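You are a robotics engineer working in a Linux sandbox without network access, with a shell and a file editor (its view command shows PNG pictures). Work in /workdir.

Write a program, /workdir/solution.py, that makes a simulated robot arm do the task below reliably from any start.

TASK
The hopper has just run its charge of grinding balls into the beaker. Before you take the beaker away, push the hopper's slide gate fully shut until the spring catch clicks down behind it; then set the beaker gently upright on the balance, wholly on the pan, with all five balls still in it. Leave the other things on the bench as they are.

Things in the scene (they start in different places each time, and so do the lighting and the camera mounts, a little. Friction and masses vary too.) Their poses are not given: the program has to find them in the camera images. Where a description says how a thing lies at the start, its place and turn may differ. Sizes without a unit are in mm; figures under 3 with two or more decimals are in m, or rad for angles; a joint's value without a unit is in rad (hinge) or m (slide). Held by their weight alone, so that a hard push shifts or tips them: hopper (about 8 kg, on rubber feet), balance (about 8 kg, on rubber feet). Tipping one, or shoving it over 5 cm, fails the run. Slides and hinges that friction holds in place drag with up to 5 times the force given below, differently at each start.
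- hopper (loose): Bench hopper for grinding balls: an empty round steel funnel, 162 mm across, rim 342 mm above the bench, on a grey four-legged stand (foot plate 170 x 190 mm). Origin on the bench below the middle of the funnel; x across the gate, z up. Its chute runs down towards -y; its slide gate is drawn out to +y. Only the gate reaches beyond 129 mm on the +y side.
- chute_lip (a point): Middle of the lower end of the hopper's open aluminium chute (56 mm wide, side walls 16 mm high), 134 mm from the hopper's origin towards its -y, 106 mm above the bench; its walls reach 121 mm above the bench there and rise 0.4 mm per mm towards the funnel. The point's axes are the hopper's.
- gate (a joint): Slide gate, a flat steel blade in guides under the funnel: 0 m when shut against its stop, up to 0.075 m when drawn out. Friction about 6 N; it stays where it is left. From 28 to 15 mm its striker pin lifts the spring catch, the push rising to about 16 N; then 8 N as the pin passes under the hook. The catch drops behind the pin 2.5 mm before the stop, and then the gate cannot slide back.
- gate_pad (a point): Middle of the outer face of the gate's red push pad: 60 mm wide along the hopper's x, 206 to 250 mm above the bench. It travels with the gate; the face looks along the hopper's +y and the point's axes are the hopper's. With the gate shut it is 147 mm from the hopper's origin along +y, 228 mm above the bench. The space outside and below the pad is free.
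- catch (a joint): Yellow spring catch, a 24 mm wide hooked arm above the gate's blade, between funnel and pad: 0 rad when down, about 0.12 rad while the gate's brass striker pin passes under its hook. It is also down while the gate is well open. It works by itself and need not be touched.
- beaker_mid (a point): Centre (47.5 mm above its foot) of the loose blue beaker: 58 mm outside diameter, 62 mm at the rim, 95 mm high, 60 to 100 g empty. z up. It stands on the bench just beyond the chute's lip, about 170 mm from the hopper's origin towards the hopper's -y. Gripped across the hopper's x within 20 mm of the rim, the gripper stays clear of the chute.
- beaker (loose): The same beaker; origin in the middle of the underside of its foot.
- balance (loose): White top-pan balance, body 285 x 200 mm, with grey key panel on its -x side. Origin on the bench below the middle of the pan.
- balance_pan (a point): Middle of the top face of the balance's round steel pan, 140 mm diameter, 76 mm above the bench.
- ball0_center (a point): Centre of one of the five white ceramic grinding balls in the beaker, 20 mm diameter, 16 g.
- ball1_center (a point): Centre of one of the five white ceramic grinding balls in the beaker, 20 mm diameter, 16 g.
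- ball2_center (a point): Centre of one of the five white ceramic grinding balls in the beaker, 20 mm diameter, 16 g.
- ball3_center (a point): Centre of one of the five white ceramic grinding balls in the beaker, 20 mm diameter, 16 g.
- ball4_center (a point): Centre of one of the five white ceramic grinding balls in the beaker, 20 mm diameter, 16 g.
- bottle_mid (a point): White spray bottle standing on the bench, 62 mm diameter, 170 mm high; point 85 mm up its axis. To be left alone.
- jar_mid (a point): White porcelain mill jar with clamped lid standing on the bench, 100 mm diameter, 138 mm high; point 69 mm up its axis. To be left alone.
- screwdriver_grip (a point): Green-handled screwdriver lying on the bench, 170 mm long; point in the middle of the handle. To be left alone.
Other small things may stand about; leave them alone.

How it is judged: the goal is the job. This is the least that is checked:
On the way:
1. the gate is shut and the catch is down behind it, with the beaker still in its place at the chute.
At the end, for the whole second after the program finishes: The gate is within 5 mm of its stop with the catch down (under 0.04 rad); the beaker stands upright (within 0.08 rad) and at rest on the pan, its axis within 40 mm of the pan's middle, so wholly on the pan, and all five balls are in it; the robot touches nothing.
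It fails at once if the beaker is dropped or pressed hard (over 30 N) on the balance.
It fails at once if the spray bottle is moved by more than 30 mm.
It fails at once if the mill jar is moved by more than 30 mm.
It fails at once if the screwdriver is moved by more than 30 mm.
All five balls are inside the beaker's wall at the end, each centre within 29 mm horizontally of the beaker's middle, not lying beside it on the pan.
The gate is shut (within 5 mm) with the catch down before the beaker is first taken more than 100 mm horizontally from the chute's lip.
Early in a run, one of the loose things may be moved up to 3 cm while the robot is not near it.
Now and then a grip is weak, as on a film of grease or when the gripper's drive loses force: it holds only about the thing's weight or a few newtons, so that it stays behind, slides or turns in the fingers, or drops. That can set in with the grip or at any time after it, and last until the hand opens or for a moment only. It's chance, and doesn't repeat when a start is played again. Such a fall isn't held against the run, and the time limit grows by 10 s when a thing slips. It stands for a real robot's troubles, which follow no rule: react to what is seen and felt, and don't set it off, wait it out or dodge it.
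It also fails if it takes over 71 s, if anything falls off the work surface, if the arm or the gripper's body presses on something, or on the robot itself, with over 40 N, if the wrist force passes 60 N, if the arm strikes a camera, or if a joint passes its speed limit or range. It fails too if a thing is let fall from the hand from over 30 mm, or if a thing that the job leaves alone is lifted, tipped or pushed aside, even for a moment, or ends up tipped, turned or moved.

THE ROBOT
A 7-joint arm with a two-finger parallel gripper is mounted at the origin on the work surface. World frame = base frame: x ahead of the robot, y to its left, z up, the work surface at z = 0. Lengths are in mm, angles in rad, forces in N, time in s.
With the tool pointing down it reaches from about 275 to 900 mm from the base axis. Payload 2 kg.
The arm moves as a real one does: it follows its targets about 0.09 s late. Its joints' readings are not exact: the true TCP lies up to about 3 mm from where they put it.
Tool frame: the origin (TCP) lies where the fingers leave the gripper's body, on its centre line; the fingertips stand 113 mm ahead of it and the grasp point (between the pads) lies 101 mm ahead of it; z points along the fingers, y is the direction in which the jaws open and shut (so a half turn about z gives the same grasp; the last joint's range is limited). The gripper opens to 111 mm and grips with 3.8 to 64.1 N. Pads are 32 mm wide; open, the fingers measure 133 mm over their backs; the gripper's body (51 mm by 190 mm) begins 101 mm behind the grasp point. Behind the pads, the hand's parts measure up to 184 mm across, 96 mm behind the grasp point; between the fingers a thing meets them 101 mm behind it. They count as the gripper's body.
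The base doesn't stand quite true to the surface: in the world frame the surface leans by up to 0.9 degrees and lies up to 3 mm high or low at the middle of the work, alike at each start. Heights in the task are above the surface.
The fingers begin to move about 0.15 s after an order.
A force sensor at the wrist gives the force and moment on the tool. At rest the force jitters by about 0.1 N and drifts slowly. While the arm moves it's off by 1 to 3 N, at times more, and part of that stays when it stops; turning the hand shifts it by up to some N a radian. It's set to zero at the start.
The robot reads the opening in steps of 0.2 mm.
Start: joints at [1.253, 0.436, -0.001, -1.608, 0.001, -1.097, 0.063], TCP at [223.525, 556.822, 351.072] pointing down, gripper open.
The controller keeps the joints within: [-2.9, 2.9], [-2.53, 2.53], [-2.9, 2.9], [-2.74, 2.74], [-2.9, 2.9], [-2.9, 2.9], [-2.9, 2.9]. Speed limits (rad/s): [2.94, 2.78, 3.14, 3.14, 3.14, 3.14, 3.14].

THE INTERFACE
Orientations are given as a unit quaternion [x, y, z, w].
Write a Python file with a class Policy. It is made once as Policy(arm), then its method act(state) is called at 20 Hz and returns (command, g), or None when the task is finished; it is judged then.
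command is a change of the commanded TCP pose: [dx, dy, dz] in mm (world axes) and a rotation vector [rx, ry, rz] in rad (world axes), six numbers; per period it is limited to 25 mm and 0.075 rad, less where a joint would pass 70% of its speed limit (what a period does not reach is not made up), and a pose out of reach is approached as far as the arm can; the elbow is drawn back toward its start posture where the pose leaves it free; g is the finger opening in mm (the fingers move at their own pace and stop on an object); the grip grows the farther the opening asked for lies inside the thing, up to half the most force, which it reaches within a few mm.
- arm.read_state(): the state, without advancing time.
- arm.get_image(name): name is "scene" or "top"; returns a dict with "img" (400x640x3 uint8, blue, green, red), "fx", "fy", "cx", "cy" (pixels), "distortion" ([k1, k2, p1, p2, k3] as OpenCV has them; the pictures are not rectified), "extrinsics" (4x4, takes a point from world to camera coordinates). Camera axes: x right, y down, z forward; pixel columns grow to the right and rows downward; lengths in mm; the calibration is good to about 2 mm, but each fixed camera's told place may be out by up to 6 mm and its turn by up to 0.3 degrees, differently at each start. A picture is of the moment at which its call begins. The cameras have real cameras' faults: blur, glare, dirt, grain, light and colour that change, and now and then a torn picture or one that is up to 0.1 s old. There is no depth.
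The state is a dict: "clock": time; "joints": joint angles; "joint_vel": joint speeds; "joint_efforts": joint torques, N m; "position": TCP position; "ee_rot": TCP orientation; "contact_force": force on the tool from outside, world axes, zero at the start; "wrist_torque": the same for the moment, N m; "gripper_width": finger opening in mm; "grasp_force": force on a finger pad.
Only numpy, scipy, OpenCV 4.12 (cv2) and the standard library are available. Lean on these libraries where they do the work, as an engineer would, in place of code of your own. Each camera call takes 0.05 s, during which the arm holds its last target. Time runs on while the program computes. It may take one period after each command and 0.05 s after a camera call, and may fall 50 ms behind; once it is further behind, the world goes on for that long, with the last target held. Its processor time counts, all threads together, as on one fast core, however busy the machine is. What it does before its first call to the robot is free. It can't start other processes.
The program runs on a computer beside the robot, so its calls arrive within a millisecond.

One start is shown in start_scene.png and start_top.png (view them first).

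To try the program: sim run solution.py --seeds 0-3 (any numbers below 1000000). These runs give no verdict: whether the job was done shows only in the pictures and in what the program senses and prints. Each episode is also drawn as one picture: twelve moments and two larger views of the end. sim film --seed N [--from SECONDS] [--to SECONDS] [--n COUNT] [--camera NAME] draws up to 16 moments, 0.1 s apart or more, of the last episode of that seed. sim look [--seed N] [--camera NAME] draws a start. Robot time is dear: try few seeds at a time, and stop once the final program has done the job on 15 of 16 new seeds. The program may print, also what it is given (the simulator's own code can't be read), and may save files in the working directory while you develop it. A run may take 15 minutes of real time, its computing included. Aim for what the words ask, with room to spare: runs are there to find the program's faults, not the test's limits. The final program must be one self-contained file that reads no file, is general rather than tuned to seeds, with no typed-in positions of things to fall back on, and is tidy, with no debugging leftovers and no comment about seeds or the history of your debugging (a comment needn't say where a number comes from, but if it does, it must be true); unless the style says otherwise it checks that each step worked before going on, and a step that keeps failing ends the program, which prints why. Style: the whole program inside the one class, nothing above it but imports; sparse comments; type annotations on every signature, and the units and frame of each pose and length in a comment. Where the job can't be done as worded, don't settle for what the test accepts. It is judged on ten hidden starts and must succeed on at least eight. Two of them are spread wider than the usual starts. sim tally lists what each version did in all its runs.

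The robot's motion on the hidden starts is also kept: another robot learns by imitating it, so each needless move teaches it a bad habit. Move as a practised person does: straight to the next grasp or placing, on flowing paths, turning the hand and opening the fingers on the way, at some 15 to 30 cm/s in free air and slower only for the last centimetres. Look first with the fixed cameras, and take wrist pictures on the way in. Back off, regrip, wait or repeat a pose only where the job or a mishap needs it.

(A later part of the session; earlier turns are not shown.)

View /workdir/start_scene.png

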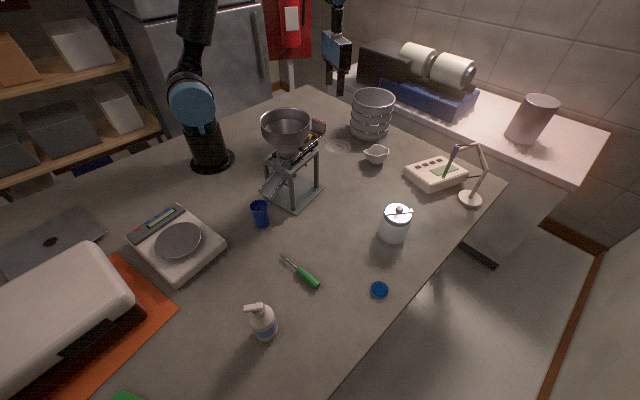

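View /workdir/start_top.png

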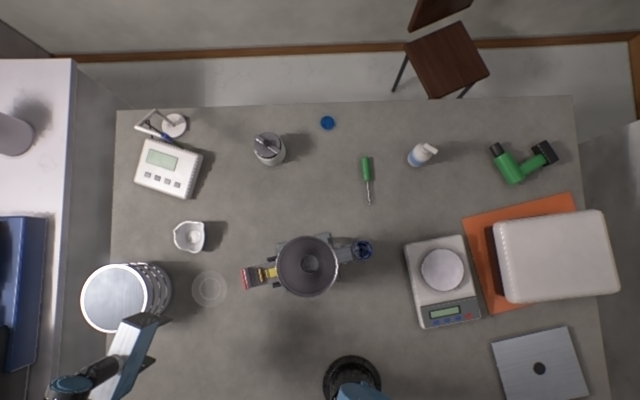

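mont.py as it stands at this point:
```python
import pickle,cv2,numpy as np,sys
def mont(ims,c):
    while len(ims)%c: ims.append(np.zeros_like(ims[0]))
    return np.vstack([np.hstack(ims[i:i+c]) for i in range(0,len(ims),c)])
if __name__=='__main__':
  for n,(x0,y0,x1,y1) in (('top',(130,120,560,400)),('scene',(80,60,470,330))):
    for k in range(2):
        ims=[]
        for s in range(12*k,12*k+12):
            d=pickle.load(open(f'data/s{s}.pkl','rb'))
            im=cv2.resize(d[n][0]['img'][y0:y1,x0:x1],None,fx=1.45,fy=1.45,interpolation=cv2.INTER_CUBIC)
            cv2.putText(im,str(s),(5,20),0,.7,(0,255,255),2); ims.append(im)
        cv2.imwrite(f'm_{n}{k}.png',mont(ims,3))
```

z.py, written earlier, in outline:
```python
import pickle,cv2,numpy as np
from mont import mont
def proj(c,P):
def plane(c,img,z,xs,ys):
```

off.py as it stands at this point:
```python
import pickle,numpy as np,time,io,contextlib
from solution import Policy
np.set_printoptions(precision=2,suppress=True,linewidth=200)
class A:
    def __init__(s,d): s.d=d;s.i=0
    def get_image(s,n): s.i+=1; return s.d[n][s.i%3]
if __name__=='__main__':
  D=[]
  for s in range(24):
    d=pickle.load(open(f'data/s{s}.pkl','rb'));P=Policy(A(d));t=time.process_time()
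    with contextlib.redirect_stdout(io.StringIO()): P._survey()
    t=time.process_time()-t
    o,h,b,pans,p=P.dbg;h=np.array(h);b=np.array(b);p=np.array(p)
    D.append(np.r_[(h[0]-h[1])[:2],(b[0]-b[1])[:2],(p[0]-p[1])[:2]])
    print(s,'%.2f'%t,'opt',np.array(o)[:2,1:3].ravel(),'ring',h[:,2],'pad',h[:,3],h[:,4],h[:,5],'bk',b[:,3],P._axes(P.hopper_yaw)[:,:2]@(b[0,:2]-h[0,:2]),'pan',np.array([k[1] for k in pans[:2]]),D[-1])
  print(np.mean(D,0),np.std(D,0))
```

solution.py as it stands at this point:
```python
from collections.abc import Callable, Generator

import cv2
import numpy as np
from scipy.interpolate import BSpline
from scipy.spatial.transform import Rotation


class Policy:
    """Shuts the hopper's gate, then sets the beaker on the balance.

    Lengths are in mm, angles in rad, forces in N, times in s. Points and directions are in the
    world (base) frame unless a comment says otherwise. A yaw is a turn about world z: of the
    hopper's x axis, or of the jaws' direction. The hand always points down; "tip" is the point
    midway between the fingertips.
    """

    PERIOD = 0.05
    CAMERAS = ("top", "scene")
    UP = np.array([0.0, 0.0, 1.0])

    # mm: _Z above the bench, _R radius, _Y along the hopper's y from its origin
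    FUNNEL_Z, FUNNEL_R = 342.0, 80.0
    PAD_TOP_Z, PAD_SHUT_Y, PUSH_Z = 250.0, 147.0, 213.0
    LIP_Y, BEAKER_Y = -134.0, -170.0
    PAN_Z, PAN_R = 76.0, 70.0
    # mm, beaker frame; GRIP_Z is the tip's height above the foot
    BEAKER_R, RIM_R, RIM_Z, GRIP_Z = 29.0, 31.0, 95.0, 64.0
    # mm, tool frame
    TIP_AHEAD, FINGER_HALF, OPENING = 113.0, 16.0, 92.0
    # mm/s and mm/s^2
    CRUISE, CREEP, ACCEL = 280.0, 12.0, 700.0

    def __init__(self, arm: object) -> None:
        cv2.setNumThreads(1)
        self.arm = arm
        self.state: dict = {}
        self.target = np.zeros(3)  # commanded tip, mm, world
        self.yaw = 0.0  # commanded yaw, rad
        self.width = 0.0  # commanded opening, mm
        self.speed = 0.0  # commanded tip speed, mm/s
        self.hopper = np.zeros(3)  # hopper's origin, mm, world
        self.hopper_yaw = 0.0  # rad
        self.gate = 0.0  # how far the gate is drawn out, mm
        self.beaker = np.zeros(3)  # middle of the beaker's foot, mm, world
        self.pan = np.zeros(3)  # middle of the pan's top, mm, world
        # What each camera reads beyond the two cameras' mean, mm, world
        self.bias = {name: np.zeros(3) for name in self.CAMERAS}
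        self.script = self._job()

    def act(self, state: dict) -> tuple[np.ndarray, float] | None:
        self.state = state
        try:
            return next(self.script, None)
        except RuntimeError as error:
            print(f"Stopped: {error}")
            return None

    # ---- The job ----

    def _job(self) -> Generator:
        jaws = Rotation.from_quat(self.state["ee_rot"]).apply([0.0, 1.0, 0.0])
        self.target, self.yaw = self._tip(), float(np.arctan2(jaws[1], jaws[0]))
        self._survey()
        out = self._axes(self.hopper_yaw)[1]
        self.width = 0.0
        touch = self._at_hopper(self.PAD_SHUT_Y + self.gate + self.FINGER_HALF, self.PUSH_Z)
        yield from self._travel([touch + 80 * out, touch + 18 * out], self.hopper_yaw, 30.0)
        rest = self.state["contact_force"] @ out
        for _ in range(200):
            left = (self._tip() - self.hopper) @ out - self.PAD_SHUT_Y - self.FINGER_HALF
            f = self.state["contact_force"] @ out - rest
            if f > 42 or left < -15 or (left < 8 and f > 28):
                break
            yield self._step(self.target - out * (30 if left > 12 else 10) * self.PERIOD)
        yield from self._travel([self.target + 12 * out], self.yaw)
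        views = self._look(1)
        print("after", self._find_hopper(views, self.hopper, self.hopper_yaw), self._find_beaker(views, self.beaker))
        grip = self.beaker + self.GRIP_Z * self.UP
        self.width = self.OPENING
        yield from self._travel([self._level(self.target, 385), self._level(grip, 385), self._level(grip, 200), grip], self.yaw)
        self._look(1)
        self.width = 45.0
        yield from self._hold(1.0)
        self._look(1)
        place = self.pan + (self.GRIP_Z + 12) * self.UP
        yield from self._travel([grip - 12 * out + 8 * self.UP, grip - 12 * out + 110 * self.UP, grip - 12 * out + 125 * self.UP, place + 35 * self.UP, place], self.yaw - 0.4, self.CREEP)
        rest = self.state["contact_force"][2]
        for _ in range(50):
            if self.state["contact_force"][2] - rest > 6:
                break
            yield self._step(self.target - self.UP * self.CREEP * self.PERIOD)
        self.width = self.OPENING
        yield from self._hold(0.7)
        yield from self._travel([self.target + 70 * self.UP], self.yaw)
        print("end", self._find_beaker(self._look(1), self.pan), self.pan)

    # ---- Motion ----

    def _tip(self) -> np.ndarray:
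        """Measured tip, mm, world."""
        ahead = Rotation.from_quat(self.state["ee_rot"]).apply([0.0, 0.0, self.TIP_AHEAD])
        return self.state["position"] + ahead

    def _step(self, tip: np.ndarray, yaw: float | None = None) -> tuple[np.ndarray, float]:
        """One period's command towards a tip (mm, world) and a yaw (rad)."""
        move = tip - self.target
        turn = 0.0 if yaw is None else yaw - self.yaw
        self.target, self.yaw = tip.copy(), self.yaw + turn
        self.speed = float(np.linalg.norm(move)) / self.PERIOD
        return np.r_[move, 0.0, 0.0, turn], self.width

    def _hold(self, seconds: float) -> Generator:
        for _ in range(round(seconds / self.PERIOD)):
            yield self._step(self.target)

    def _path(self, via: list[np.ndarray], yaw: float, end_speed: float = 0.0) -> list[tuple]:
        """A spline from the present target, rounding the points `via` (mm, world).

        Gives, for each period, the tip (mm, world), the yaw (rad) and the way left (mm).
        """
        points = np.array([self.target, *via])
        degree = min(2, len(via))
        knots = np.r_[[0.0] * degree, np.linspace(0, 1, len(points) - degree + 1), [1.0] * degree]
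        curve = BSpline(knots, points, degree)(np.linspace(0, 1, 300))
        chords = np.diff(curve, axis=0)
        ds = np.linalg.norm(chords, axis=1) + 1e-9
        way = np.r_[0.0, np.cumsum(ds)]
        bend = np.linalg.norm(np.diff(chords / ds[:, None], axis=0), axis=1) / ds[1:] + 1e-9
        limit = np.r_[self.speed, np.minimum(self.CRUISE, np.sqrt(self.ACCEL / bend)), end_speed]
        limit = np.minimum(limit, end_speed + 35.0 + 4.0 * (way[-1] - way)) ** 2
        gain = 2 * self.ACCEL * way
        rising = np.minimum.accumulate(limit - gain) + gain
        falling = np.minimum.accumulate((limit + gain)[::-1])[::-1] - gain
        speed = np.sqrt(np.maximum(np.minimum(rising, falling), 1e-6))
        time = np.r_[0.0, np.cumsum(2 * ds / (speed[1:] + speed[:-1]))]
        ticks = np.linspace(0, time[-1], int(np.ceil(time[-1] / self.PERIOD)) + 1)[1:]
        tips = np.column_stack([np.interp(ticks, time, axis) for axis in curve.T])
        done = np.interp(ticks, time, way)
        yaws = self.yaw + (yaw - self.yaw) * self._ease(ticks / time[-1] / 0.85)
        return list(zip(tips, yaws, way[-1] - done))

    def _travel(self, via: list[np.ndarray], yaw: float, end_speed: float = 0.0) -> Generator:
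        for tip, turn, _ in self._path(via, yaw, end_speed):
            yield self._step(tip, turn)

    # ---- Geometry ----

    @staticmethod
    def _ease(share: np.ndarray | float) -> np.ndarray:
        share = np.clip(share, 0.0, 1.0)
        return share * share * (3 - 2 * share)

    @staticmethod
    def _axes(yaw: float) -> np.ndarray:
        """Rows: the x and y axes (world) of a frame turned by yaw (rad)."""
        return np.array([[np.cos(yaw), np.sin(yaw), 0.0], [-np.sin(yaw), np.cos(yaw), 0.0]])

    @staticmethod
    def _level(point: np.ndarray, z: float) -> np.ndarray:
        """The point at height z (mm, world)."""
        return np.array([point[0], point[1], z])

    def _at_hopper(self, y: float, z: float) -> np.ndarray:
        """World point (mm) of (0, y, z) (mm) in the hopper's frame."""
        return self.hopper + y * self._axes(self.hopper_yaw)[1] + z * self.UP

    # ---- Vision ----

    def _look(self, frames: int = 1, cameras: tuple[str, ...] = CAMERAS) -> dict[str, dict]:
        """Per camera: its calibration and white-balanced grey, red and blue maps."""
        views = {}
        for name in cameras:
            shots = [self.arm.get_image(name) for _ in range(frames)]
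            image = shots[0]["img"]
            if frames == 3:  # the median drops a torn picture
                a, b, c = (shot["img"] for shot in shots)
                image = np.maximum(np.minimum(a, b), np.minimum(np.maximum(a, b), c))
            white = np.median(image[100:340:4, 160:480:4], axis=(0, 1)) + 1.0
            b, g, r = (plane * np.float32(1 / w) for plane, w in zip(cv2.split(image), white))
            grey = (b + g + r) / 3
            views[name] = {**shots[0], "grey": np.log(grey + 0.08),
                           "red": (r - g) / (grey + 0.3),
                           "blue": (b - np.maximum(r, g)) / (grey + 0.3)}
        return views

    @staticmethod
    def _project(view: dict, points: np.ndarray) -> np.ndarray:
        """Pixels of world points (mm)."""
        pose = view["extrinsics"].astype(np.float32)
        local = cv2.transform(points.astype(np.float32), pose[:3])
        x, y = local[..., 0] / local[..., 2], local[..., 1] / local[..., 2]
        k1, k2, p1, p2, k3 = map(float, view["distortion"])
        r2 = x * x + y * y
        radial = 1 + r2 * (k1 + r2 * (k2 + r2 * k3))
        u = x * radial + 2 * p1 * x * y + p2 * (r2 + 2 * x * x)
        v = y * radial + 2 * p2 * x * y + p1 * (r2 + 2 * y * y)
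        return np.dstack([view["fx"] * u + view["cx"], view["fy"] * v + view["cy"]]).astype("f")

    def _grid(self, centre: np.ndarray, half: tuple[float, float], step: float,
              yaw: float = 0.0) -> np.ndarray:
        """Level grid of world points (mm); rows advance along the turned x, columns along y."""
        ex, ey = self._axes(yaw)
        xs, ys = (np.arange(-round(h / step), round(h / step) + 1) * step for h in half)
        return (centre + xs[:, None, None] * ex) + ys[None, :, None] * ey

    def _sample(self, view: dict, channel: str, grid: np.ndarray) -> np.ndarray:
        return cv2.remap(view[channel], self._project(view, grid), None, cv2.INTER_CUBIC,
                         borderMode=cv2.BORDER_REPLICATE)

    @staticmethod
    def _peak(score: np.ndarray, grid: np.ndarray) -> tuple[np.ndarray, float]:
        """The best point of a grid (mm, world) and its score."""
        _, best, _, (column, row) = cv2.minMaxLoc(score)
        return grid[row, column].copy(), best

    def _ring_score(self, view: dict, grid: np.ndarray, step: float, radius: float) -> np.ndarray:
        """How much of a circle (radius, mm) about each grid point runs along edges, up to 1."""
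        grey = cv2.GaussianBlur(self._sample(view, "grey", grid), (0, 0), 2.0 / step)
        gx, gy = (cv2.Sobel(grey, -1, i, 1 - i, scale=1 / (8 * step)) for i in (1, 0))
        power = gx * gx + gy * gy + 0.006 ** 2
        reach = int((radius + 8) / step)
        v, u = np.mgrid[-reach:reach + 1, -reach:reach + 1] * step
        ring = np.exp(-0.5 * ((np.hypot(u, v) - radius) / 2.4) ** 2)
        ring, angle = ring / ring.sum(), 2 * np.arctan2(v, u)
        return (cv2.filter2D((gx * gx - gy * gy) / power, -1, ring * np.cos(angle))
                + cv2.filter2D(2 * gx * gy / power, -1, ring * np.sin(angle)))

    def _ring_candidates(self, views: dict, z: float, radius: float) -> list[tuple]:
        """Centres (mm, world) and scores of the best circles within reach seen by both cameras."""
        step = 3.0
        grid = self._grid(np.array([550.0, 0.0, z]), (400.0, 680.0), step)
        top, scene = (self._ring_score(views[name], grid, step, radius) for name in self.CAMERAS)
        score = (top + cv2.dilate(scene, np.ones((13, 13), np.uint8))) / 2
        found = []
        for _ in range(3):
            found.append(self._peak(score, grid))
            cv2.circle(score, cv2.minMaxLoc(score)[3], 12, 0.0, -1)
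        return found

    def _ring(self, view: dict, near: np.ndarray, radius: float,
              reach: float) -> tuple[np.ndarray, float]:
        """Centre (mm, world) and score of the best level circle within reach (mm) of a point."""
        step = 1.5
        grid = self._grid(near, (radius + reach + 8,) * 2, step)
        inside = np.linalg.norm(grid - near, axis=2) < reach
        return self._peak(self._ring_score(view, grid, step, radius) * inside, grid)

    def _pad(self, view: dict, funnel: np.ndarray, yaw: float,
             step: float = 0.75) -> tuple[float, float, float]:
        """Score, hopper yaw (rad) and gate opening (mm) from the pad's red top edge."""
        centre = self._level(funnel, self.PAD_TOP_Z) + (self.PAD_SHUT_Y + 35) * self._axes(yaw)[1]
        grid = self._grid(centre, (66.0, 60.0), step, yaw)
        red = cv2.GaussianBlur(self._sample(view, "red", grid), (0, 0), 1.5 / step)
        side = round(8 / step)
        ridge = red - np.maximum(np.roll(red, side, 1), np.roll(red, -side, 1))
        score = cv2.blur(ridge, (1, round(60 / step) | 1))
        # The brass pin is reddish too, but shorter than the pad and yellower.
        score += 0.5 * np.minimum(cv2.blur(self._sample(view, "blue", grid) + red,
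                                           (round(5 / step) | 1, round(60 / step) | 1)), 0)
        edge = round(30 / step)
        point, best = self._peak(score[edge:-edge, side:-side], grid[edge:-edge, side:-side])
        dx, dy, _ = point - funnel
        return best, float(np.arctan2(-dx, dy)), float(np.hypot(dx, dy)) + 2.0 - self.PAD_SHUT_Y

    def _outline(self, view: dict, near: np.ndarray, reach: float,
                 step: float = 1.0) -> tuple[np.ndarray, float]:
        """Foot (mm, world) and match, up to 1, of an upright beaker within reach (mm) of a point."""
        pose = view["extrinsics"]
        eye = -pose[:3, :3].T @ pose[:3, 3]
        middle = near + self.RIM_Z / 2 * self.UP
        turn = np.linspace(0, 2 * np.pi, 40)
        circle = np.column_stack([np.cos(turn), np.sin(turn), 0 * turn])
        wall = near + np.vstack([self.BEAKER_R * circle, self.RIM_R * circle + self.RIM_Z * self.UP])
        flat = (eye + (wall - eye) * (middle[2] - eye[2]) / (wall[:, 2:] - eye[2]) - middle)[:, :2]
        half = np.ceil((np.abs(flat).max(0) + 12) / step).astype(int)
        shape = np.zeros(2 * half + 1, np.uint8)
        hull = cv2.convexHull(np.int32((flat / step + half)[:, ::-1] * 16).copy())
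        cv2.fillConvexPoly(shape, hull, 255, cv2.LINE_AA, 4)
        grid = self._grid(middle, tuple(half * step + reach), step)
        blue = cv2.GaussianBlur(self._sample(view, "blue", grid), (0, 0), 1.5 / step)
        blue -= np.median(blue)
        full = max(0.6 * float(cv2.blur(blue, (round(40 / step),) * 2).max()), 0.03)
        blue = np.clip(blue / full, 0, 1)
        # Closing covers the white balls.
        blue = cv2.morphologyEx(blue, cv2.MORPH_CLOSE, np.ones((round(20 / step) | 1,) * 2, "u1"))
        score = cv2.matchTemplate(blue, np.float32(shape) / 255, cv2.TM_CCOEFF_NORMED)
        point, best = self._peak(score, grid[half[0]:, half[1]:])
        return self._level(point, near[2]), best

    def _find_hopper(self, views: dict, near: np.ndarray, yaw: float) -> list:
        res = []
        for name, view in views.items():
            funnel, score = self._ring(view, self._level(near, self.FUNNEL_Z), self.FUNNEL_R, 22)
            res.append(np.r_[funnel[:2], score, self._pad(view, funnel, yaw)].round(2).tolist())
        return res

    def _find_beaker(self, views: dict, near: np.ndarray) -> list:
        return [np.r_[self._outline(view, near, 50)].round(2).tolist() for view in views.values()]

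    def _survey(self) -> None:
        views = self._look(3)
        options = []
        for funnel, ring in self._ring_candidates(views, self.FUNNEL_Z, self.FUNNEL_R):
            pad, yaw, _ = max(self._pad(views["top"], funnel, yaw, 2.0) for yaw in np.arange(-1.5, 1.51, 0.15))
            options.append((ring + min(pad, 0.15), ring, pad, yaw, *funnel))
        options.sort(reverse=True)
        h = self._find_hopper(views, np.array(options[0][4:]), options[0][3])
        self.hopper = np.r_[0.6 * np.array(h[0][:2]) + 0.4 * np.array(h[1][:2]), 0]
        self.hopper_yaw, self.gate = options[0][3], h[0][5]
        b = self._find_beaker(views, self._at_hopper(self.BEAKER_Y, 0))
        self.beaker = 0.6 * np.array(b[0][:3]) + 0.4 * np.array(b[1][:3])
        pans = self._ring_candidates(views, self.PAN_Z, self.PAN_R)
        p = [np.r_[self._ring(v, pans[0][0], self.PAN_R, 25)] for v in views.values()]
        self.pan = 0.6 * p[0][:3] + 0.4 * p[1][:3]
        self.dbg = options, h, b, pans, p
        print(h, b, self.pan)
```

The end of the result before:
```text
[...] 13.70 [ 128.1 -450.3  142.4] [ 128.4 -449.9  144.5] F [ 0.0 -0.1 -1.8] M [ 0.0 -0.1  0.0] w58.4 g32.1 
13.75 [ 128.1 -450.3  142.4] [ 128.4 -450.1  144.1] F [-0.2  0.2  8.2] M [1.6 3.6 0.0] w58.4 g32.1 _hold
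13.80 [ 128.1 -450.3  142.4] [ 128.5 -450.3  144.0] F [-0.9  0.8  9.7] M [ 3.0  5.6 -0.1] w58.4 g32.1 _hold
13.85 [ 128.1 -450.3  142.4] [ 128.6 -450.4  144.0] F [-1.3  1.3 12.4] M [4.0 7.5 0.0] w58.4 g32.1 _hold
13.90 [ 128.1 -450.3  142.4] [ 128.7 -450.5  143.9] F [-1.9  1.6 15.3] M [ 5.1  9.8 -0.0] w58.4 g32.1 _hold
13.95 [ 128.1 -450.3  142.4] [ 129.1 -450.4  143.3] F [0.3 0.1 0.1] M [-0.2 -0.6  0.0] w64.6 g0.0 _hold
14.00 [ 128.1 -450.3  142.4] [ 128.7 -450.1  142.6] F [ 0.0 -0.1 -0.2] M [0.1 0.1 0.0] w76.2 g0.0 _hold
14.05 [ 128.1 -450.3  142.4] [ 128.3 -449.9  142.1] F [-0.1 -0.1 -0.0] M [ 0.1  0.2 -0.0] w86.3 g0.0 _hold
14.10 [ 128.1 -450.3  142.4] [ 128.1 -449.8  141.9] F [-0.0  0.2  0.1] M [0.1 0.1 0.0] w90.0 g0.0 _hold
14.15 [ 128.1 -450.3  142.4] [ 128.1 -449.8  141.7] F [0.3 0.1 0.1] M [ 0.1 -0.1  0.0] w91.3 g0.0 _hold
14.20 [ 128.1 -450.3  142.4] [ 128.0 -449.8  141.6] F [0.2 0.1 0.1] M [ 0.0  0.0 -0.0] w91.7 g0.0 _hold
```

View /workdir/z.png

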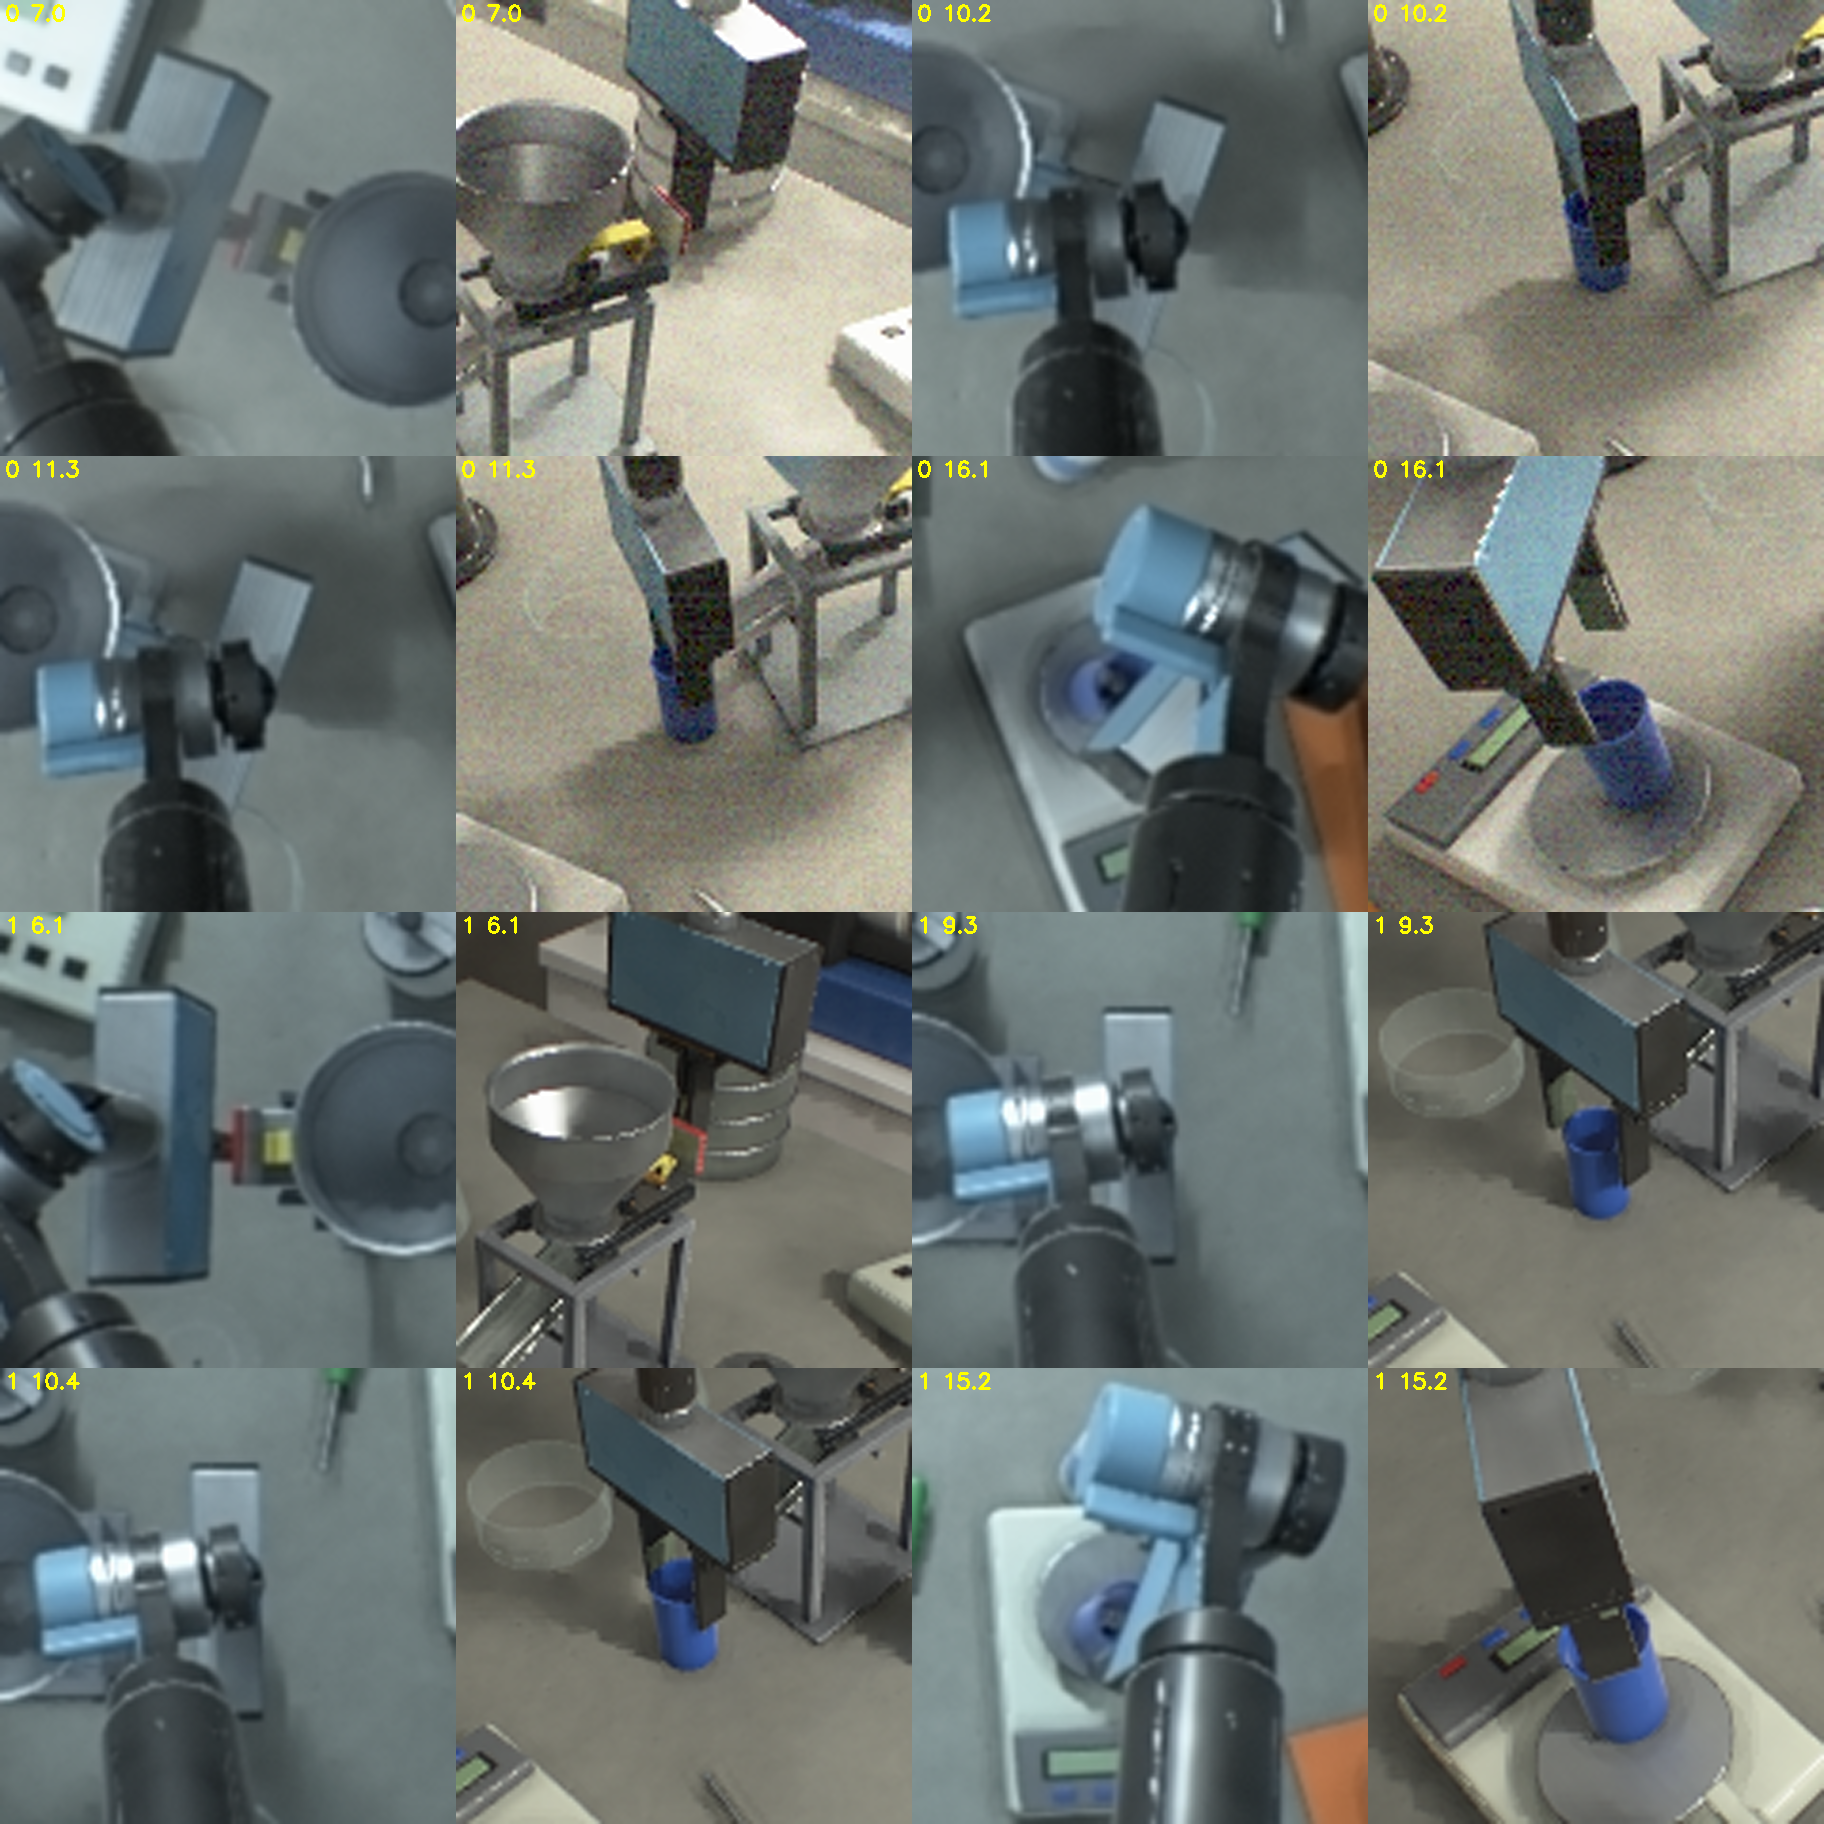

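```bash
cd /workdir; cat > ov.py <<'E'
import pickle,sys,cv2,numpy as np
from mont import mont
from z import proj
from off import *
ims=[]
for s in (0,1):
  L=pickle.load(open(f'logs/s{s}.pkl','rb'))
  P=Policy(A({n:[c for t,m,c in L['img'][:6] if m==n] for n in('top','scene')}));P._survey();p=P.dbg[4]
  for t,n,c in [L['img'][3]]+L['img'][-2:]:
    pan=p[n=='scene'][:3];u,v=proj(c,pan).astype(int)
    im=cv2.resize(c['img'][v-45:v+45,u-45:u+45],None,fx=6,fy=6,interpolation=cv2.INTER_CUBIC)
    a=np.linspace(0,6.28,30);C=np.c_[np.cos(a),np.sin(a),0*a]
    for r,z in((70,0),(29,0),(31,95)):
        for q in proj(c,pan+r*C+[0,0,z]): cv2.circle(im,tuple(((q-[u-45,v-45]+.5)*6).astype(int).tolist()),2,(0,255,255),-1)
    ims.append(im)
cv2.imwrite('z.png',mont(ims,3))
E
python3 ov.py
```

View /workdir/z.png

```text
[[500.5, 225.0, 0.74, 0.06, -0.33, 50.5], [491.5, 234.0, 0.58, 0.22, -0.34, 46.01]] [[450.67, 62.82, 0.0, 0.9], [435.67, 66.82, 0.0, 0.96]] [ 523.9 -224.7   76. ]
[[512.5, 243.0, 0.63, 0.16, -0.01, 43.76], [523.0, 232.5, 0.62, 0.31, -0.0, 40.0]] [[510.7, 75.8, 0.0, 0.86], [518.7, 65.8, 0.0, 0.97]] [ 644.8 -211.5   76. ]
```

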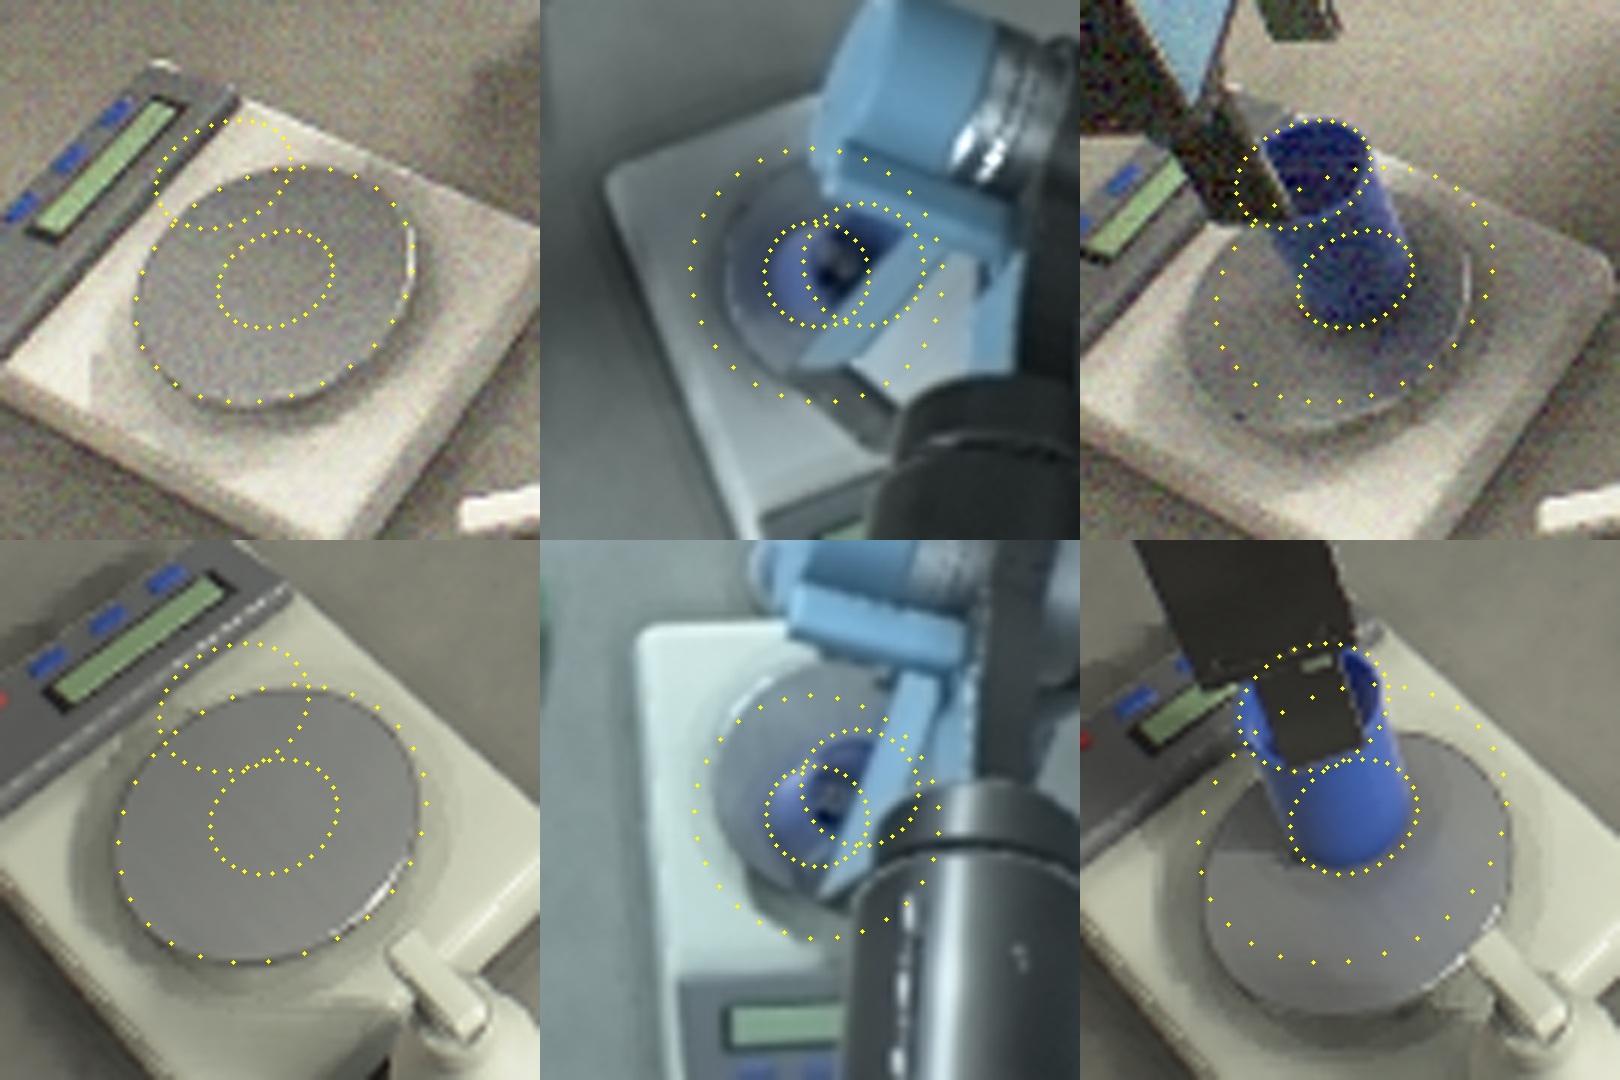

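```bash
cd /workdir; cat > edit.py <<'E'
s=open('solution.py').read()
a=s.index('    # ---- The job ----');b=s.index('    # ---- Motion ----')
s=s[:a]+'''    # ---- The job ----

    def _job(self) -> Generator:
        jaws = Rotation.from_quat(self.state["ee_rot"]).apply([0.0, 1.0, 0.0])
        self.target, self.yaw = self._tip(), float(np.arctan2(jaws[1], jaws[0]))
        self._survey()
        yield from self._shut_gate()
        out = self._axes(self.hopper_yaw)[1]
        clear, over = self._tip() + 16 * out, self.FUNNEL_Z + 45
        via = [clear, self._level(clear, over), self._level(self._grip_point(), over)]
        for _ in range(4):
            if (yield from self._reach_beaker(via)):
                yield from self._grip()
                if (yield from self._deliver()):
                    return
            yield from self._recover()
            if np.linalg.norm(self.beaker - self.pan) < 25:
                return
            via = []
        raise RuntimeError("the beaker could not be brought to the pan in four tries")

    def _shut_gate(self) -> Generator:
        yield from self._travel([self._before_pad(85), self._before_pad(42)], self.hopper_yaw, 110)
        if self._hopper_moved():
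            self._survey()
        yield from self._travel([self._before_pad(20), self._before_pad(5)], self.hopper_yaw, 40)
        for firmness in (3.5, 7.0, 10.0):
            felt = yield from self._push_gate(firmness)
            views = self._look()
            seen = self._find_gate(views, self.hopper, self.hopper_yaw)
            if (felt and (seen is None or seen[1] < 7)) or (seen is not None and seen[1] < 2):
                self._track_beaker(views)
                self._track_pan(views)
                return
            print("The gate is not shut yet; pushing again.")
        raise RuntimeError("the gate does not reach its stop")

    def _push_gate(self, firmness: float) -> Generator:
        """Pushes until the gate stands still under `firmness` (N) above its drag, then eases off.

        Returns whether the stop was felt.
        """
        out = self._axes(self.hopper_yaw)[1]
        shut = self._at_hopper(self.PAD_SHUT_Y + self.FINGER_HALF, self.PUSH_Z)
        rest = self.state["contact_force"] @ out
        lefts, drags, felt = [], [], False
        for _ in range(200):
            left = (self._tip() - shut) @ out
            force = self.state["contact_force"] @ out - rest
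            lefts.append(left)
            still = len(lefts) > 3 and lefts[-4] - left < 0.5
            if force > 3 and not still:
                drags.append(force)
            felt = still and left < 12 and force > np.percentile(drags or [12.0], 35) + firmness
            if felt or force > 46 or left < -14:
                break
            speed = np.interp(left, [8.0, 24.0], [13.0, 42.0])
            # Bearing down a little with the push keeps the hopper on its feet.
            height = self.PUSH_Z - 0.14 * max(force, 0.0)
            yield self._step(self._level(self.target - out * speed * self.PERIOD, height))
        slack = self._level(self.target + out * ((self._tip() - self.target) @ out), self.PUSH_Z)
        for tip in np.linspace(self.target, slack, 3)[1:]:
            yield self._step(tip)
        return felt

    def _reach_beaker(self, via: list[np.ndarray]) -> Generator:
        """Brings the fingers round the beaker by way of `via` (mm, world); False if blocked."""
        if via:
            above = self._level(self._grip_point(), 215.0)
            for tip, yaw in self._path([*via, above], self.hopper_yaw, 240):
                if tip[2] > self.PAD_TOP_Z + 20:
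                    self.width = self.OPENING
                yield self._step(tip, yaw)
            self._track_beaker(self._look(cameras=("scene",)))
        grip = self._grip_point()
        rest = self.state["contact_force"][2]
        via = [grip + 95 * self.UP, grip + 50 * self.UP, grip]
        return (yield from self._travel(via, self.hopper_yaw, stop=lambda: self._load(rest) > 8))

    def _grip(self) -> Generator:
        for _ in range(3):
            self.width = 2 * self.BEAKER_R - 14
            yield from self._hold(0.05)
            self._track_pan(self._look())
            yield from self._hold(0.7, until=self._grip_firm)
            yield from self._hold(0.05)
            if self._grip_firm() or self._hand_empty():
                return
            print("The grip is weak; gripping again.")
            yield from self._release()
        raise RuntimeError("the fingers get no firm grip on the beaker")

    def _deliver(self) -> Generator:
        """Carries the beaker to the pan and leaves it; returns whether it is seen standing there."""
        start = self.target.copy()
        hang = self._tip()[2] - self.beaker[2]  # foot below the tip, mm
        seen_hang = self._seen_hang(self._look(cameras=("scene",)), self._tip())
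        # The rim must pass outside the chute's lip before it rises.
        out = self._axes(self.hopper_yaw)[1]
        gap = self.LIP_Y - (self.beaker - self.hopper) @ out - self.RIM_R
        clear = start - out * max(14.0 - gap, 0.0)
        hover = self.pan + (hang + 36) * self.UP
        via = [clear + 5 * self.UP, self._level(clear, hover[2] + 16), hover + 22 * self.UP, hover]
        if gap < 2:
            via = [start + 4 * self.UP, via[0], clear + 16 * self.UP, *via[1:]]
        swing = np.arctan2(hover[1], hover[0]) - np.arctan2(start[1], start[0])

        def failing() -> bool:
            early = self.target[2] < start[2] + 60 and np.hypot(*(self.target - clear)[:2]) < 25
            return self._hand_empty() or (early and not self._grip_firm())

        arrived = yield from self._travel(via, self.yaw + swing, 80, failing)
        if self._hand_empty():
            return False
        if not arrived:
            print("The grip has weakened; setting the beaker back.")
            self.speed = 0.0
            yield from self._set_down(clear - hang * self.UP, hang, seen_hang, 4.0)
            return False
        # The bench may lean, so the pan's height is less sure the farther away it is.
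        doubt = 4.0 + 0.016 * np.hypot(*(hover - start)[:2])
        if not (yield from self._set_down(self.pan, hang, seen_hang, doubt)):
            return False
        placed = self._level(self._tip(), self.pan[2] + hang)
        yield from self._release()
        yield from self._travel([self._level(self.target, self.pan[2] + self.RIM_Z + 35)], self.yaw)
        stands = self._seen_hang(self._look(cameras=("scene",)), placed)
        return stands is not None and abs(stands - hang) < 15

    def _set_down(self, spot: np.ndarray, hang: float, seen_hang: float | None,
                  doubt: float) -> Generator:
        """Lowers the foot onto `spot` (mm, world); returns whether it was felt to land.

        `hang` and `seen_hang` are the foot's depth below the tip at the grip, as reckoned and as
        seen, and `doubt` is the height from which to creep (all mm).
        """
        rest = self.state["contact_force"][2]
        sag = 0.0
        for height, speed in ((doubt + 11, 45.0), (doubt, self.CREEP)):
            now = self._seen_hang(self._look(cameras=("scene",)), self._tip())
            slid = 25.0 if now is None else now - (seen_hang or hang)
            if slid > 5:
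                sag = max(sag, slid + 5)
            goal = self._level(spot, min(spot[2] + hang + sag + height, self.target[2] - 1))
            if not (yield from self._travel([goal], self.yaw, self.CREEP if sag else speed,
                                            lambda: self._load(rest) > 6 or self._hand_empty())):
                break
        readings = [rest] * 3
        while not self._hand_empty() and self.target[2] > spot[2] + hang - 16:
            if self._load(float(np.median(readings[-9:]))) > 3.0:
                # The target runs ahead of the arm: take that lead back at once.
                yield self._step(self._level(self.target, self._tip()[2]))
                return True
            readings.append(self.state["contact_force"][2])
            yield self._step(self.target - self.CREEP * self.PERIOD * self.UP)
        return False

    def _release(self) -> Generator:
        self.width = self.OPENING
        yield from self._hold(1.0, until=lambda: self.state["gripper_width"] > self.OPENING - 18)

    def _recover(self) -> Generator:
        """Lifts the open hand out of the way and finds the beaker again."""
        print("Looking for the beaker again.")
        self.speed = 0.0
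        yield from self._release()
        near_pan = np.hypot(*(self.target - self.pan)[:2]) < 150
        height = max(self.target[2] + 5, self.RIM_Z + 85 + near_pan * self.PAN_Z)
        yield from self._travel([self._level(self.target, height)], self.yaw)
        for _ in range(3):
            views = self._look(3)
            self._track_pan(views)
            found = self._find_beaker(views, self.pan, 70)
            if found is None or np.linalg.norm(found - self.pan) > self.PAN_R:
                found = self._find_beaker(views, self._level(self.target, 0.0), 130)
            if found is not None:
                self.beaker = found
                return
        raise RuntimeError("the beaker is not seen standing upright")

    # ---- Touch ----

    def _load(self, rest: float) -> float:
        """Upward force on the hand beyond `rest` (N)."""
        return self.state["contact_force"][2] - rest

    def _hand_empty(self) -> bool:
        return self.state["gripper_width"] < 2 * self.BEAKER_R - 8

    def _grip_firm(self) -> bool:
        fits = abs(self.state["gripper_width"] - 2 * self.BEAKER_R) < 8
        return fits and self.state["grasp_force"] > 18

'''+s[b:]
s=s.replace('''    def _hold(self, seconds: float) -> Generator:
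        for _ in range(round(seconds / self.PERIOD)):
''','''    def _hold(self, seconds: float, until: Callable[[], bool] | None = None) -> Generator:
        for _ in range(round(seconds / self.PERIOD)):
            if until and until():
                return
''')
s=s.replace("Gives, for each period, the tip (mm, world), the yaw (rad) and the way left (mm).","Gives the tip (mm, world) and the yaw (rad) for each period; `end_speed` is in mm/s.")
s=s.replace("        done = np.interp(ticks, time, way)\n","").replace("zip(tips, yaws, way[-1] - done)","zip(tips, yaws)")
a=s.index('    def _travel');b=s.index('    # ---- Geometry')
s=s[:a]+'''    def _travel(self, via: list[np.ndarray], yaw: float, end_speed: float = 0.0,
                stop: Callable[[], bool] | None = None) -> Generator:
        """Follows a path (mm, world; rad; mm/s); returns False if `stop` cut it short."""
        for tip, turn in self._path(via, yaw, end_speed):
            if stop and stop():
                return False
            yield self._step(tip, turn)
        return True

'''+s[b:]
s=s.replace('''    # ---- Vision ----
''','''    def _before_pad(self, gap: float) -> np.ndarray:
        """Tip (mm, world) with the fingers `gap` (mm) short of the pad."""
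        return self._at_hopper(self.PAD_SHUT_Y + self.gate + self.FINGER_HALF + gap, self.PUSH_Z)

    def _grip_point(self) -> np.ndarray:
        """Tip (mm, world) for the grip, set off outwards if the beaker is close to the chute."""
        out = self._axes(self.hopper_yaw)[1]
        gap = self.LIP_Y - (self.beaker - self.hopper) @ out - self.FINGER_HALF
        return self.beaker + self.GRIP_Z * self.UP - out * np.clip(7.0 - gap, 0.0, 13.0)

    # ---- Vision ----
''')
a=s.index('    def _find_hopper')
s=s[:a]+'''    def _seen_hang(self, views: dict, tip: np.ndarray) -> float | None:
        """How far (mm) the near edge of the beaker's foot is seen below a tip (mm, world)."""
        view, tip = views["scene"], tip + self.bias["scene"]
        dx, dy, _ = self._eye(view) - tip
        facing = np.arctan2(dy, dx)
        turn = facing + np.linspace(-1.1, 1.1, 25)
        arc = np.column_stack([np.cos(turn), np.sin(turn), 0 * turn])
        hangs = self.GRIP_Z + np.arange(-20.0, 45.0)
        centres = (tip - hangs[:, None, None] * self.UP
                   + np.arange(-12, 13, 3)[:, None] * self._axes(facing)[1]).reshape(-1, 1, 3)
        inner, outer = (sum(self._sample(view, "blue", centres + (self.BEAKER_R + side * d) * arc)
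                            for d in (2, 4, 6)) / 3 for side in (-1, 1))
        contrast = (inner - outer).mean(1).reshape(len(hangs), -1).max(1)
        return float(hangs[contrast.argmax()]) if contrast.max() > 0.04 else None

    def _heading(self, views: dict, funnel: np.ndarray) -> tuple[float, float]:
        """Evidence and rough yaw (rad) of pad, catch and beaker about a funnel (mm, world)."""
        options = []
        for yaw in np.arange(-1.5, 1.51, 0.125):
            out, foot = self._axes(yaw)[1], self._level(funnel, 0.0)
            beaker = self._grid(foot + self.BEAKER_Y * out + 50 * self.UP, (24, 24), 6, yaw)
            catch = self._grid(foot + 110 * out + 230 * self.UP, (12, 20), 4, yaw)
            cues = sum(np.array([self._sample(view, "blue", beaker).mean(),
                                 -self._sample(view, "blue", catch).mean(),
                                 self._pad(view, funnel, yaw, 3.0)[0]]) for view in views.values())
            options.append((float(np.sqrt(np.clip(cues, 0, 0.4)).mean()), float(yaw)))
        return max(options)

    def _find_gate(self, views: dict, hopper: np.ndarray,
                   yaw: float) -> tuple[float, float] | None:
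        """Hopper yaw (rad) and gate opening (mm), given its origin (mm, world) and a rough yaw."""
        for name, least in (("top", 0.025), ("scene", 0.1)):
            for _ in range(2):
                score, better, gate = self._pad(views[name], hopper + self.bias[name], yaw)
                if score < least:
                    break
                yaw = better
            else:
                return yaw, gate
        return None

    def _find_beaker(self, views: dict, near: np.ndarray, reach: float) -> np.ndarray | None:
        """The upright beaker's foot (mm, world) within reach (mm), from the clearer view."""
        options = []
        for name, view in views.items():
            foot, match = self._outline(view, near + self.bias[name], reach, 2.5)
            foot, match = self._outline(view, foot, 25)
            options.append((match, foot - self.bias[name]))
        match, foot = max(options, key=lambda option: option[0])
        return foot if match > 0.8 else None

    def _track_beaker(self, views: dict) -> None:
        found = self._find_beaker(views, self.beaker, 50)
        if found is not None and np.linalg.norm(found - self.beaker) > 3:
            again = self._find_beaker(self._look(cameras=tuple(views)), self.beaker, 50)
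            if again is not None:
                self.beaker = np.median([self.beaker, found, again], axis=0)

    def _track_pan(self, views: dict) -> None:
        rings = [self._ring(view, self.pan + self.bias[name], self.PAN_R, 42)
                 for name, view in views.items()]
        least = max(0.5, max(score for _, score in rings) - 0.12)
        good = [centre - self.bias[name] for name, (centre, score) in zip(views, rings)
                if score >= least]
        if good:
            self.pan = np.mean(good, axis=0)

    def _hopper_moved(self) -> bool:
        expected = self._level(self.hopper + self.bias["top"], self.FUNNEL_Z)
        funnel, score = self._ring(self._look(cameras=("top",))["top"], expected, self.FUNNEL_R, 40)
        return score > 0.45 and np.linalg.norm(funnel - expected) > 7

    def _survey(self) -> None:
        """Finds the hopper, its gate, the beaker and the pan."""
        for _ in range(4):
            views = self._look(3)
            options = [(ring, *self._heading(views, funnel), funnel) for funnel, ring
                       in self._ring_candidates(views, self.FUNNEL_Z, self.FUNNEL_R)]
            _, _, yaw, funnel = max(options, key=lambda option: option[0] + option[1])
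            top, scene = (self._ring(view, funnel, self.FUNNEL_R, 22)[0] for view in views.values())
            self.bias = {"top": 0.4 * (top - scene), "scene": 0.6 * (scene - top)}
            self.hopper = self._level(top - self.bias["top"], 0.0)
            gate = self._find_gate(views, self.hopper, yaw)
            if gate is None:
                continue
            self.hopper_yaw, self.gate = gate
            beaker = self._find_beaker(views, self._at_hopper(self.BEAKER_Y, 0.0), 55)
            self.pan, score = self._ring_candidates(views, self.PAN_Z, self.PAN_R)[0]
            if beaker is not None and score > 0.5:
                self.beaker = beaker
                return
        raise RuntimeError("the hopper's gate, the beaker and the pan were not all found")
'''
s=s.replace('''        pose = view["extrinsics"]
        eye = -pose[:3, :3].T @ pose[:3, 3]
        middle =''','''        eye, middle = self._eye(view),''')
s=s.replace('''    @staticmethod
    def _project''','''    @staticmethod
    def _eye(view: dict) -> np.ndarray:
        """The camera's place (mm, world)."""
        return np.linalg.inv(view["extrinsics"])[:3, 3]

    @staticmethod
    def _project''')
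s=s.replace('''            cv2.circle(score, cv2.minMaxLoc(score)[3], 12, 0.0, -1)
        return found''','''            cv2.circle(score, cv2.minMaxLoc(score)[3], 12, 0.0, -1)
        return [ring for ring in found if ring[1] > found[0][1] - 0.15]''')
s=s.replace("250.0, 147.0, 213.0","250.0, 147.0, 216.0").replace("280.0, 12.0, 700.0","280.0, 8.0, 700.0")
open('solution.py','w').write(s)
E
python3 edit.py
cat > off.py <<'E'
import pickle,numpy as np,time,io,contextlib
from solution import Policy
np.set_printoptions(precision=2,suppress=True,linewidth=200)
class A:
    def __init__(s,d): s.d=d;s.i=0
    def get_image(s,n): s.i+=1; return s.d[n][s.i%len(s.d[n])]
if __name__=='__main__':
  D=[]
  for s in range(24):
    d=pickle.load(open(f'data/s{s}.pkl','rb'));P=Policy(A(d));t=time.process_time()
    P._survey()
    t=time.process_time()-t
    v=P._look(3);b=[P._outline(v[n],P.beaker,30) for n in v];f=.6*b[0][0]+.4*b[1][0];D.append(P.beaker-f)
    print(s,'%.2f'%t,P.hopper[:2],'%.2f %.1f'%(P.hopper_yaw,P.gate),np.array(P._heading(v,P.hopper+P.bias['top'])),D[-1][:2],np.r_[b[0][1],b[1][1]],P.pan[:2],P._hopper_moved(),P._seen_hang(v,P.beaker+[0,0,64]),P._seen_hang(v,P.pan+[0,0,64]))
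  print(np.mean(D,0),np.std(D,0))
E
python3 off.py
```

```text
0 1.17 [495.1 226.2] -0.33 50.5 [ 0.57 -0.38] [-0.4  0.8] [0.9  0.96] [ 529. -225.] False 62.0 None
1 0.78 [516.7 238.8] -0.01 43.8 [ 0.57 -0.12] [-1.2  0.6] [0.86 0.97] [ 643. -210.] False 62.0 None
2 0.47 [488.5 226.5] 0.19 52.0 [0.53 0.12] [-0.2  4. ] [0.94 0.98] [ 583. -333.] False 62.0 None
3 0.52 [574.6  29.1] 0.07 46.8 [0.63 0.  ] [-2.2  3.8] [0.92 0.97] [ 550. -327.] False 62.0 None
4 0.52 [471.1 255.3] 0.28 46.8 [0.46 0.25] [2.2 0. ] [0.88 0.97] [ 424. -333.] False 62.0 None
5 0.41 [534.1 168.9] -0.37 58.0 [ 0.63 -0.38] [-1.  -0.8] [0.89 0.96] [ 448. -189.] False 60.0 None
6 0.41 [453.1 198.6] -0.01 49.0 [0.52 0.  ] [-4.8  1.4] [0.84 0.96] [ 397. -237.] False 62.0 None
7 0.49 [576.4  75.3] -0.34 46.0 [ 0.63 -0.38] [-1.4  2.4] [0.93 0.97] [ 475. -264.] False 62.0 None
8 0.47 [475.3 175.8] 0.30 45.3 [0.49 0.25] [-2.2  2.6] [0.93 0.96] [ 481. -357.] False 61.0 None
9 0.36 [604.3  90.3] -0.26 49.0 [ 0.63 -0.12] [-0.8 -1.2] [0.91 0.98] [ 601. -252.] False 62.0 None
10 0.37 [535.  109.8] -0.19 58.8 [ 0.63 -0.25] [1.2 0.6] [0.91 0.97] [ 553. -249.] False 61.0 None
11 0.39 [474.7  53.4] -0.25 48.2 [ 0.63 -0.25] [0.8 1.2] [0.89 0.97] [ 571. -312.] False 61.0 None
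12 0.40 [555.1 199.2] -0.03 57.3 [ 0.6  -0.12] [-0.8  0. ] [0.91 0.97] [ 619. -237.] False 60.0 None
13 0.40 [451.  196.8] 0.12 64.0 [0.59 0.12] [-2.4  1.4] [0.87 0.97] [ 589. -267.] False 62.0 None
14 0.33 [571.   88.5] 0.14 58.0 [0.6  0.12] [-2.4  2.4] [0.92 0.97] [ 553. -246.] False 63.0 None
15 0.40 [488.8  55.8] -0.27 50.5 [ 0.63 -0.25] [-1.2  2.6] [0.91 0.97] [ 655. -306.] False 61.0 None
16 0.46 [522.4 201.6] 0.22 55.0 [0.53 0.25] [-4.2  6.6] [0.9  0.97] [ 436. -357.] False 63.0 None
17 0.47 [456.1  86.1] -0.06 54.2 [0.61 0.  ] [-0.6  0.6] [0.94 0.97] [ 592. -300.] False 62.0 None
18 0.44 [561.4 196.8] -0.17 58.7 [ 0.62 -0.25] [0.6 1.4] [0.92 0.97] [ 451. -222.] False 60.0 None
19 0.45 [559.  163.2] -0.33 53.5 [ 0.63 -0.38] [-1.6  0.2] [0.88 0.96] [ 562. -177.] False 61.0 None
20 0.40 [615.4  89.1] -0.20 48.3 [ 0.63 -0.12] [1.  1.4] [0.93 0.97] [ 445. -276.] False 61.0 None
21 0.44 [554.2 133.5] -0.05 49.8 [0.54 0.  ] [2.4 0.8] [0.91 0.87] [ 418. -291.] False 57.0 None
22 0.45 [617.2 153. ] 0.02 56.5 [0.57 0.  ] [ 0.  -0.2] [0.9  0.97] [ 457. -246.] False 61.0 None
23 0.46 [498.4  60.3] -0.44 52.0 [ 0.63 -0.38] [0.4 4.2] [0.93 0.95] [ 514. -288.] False 62.0 None
[-0.78  1.53  0.  ] [1.73 1.76 0.  ]
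```

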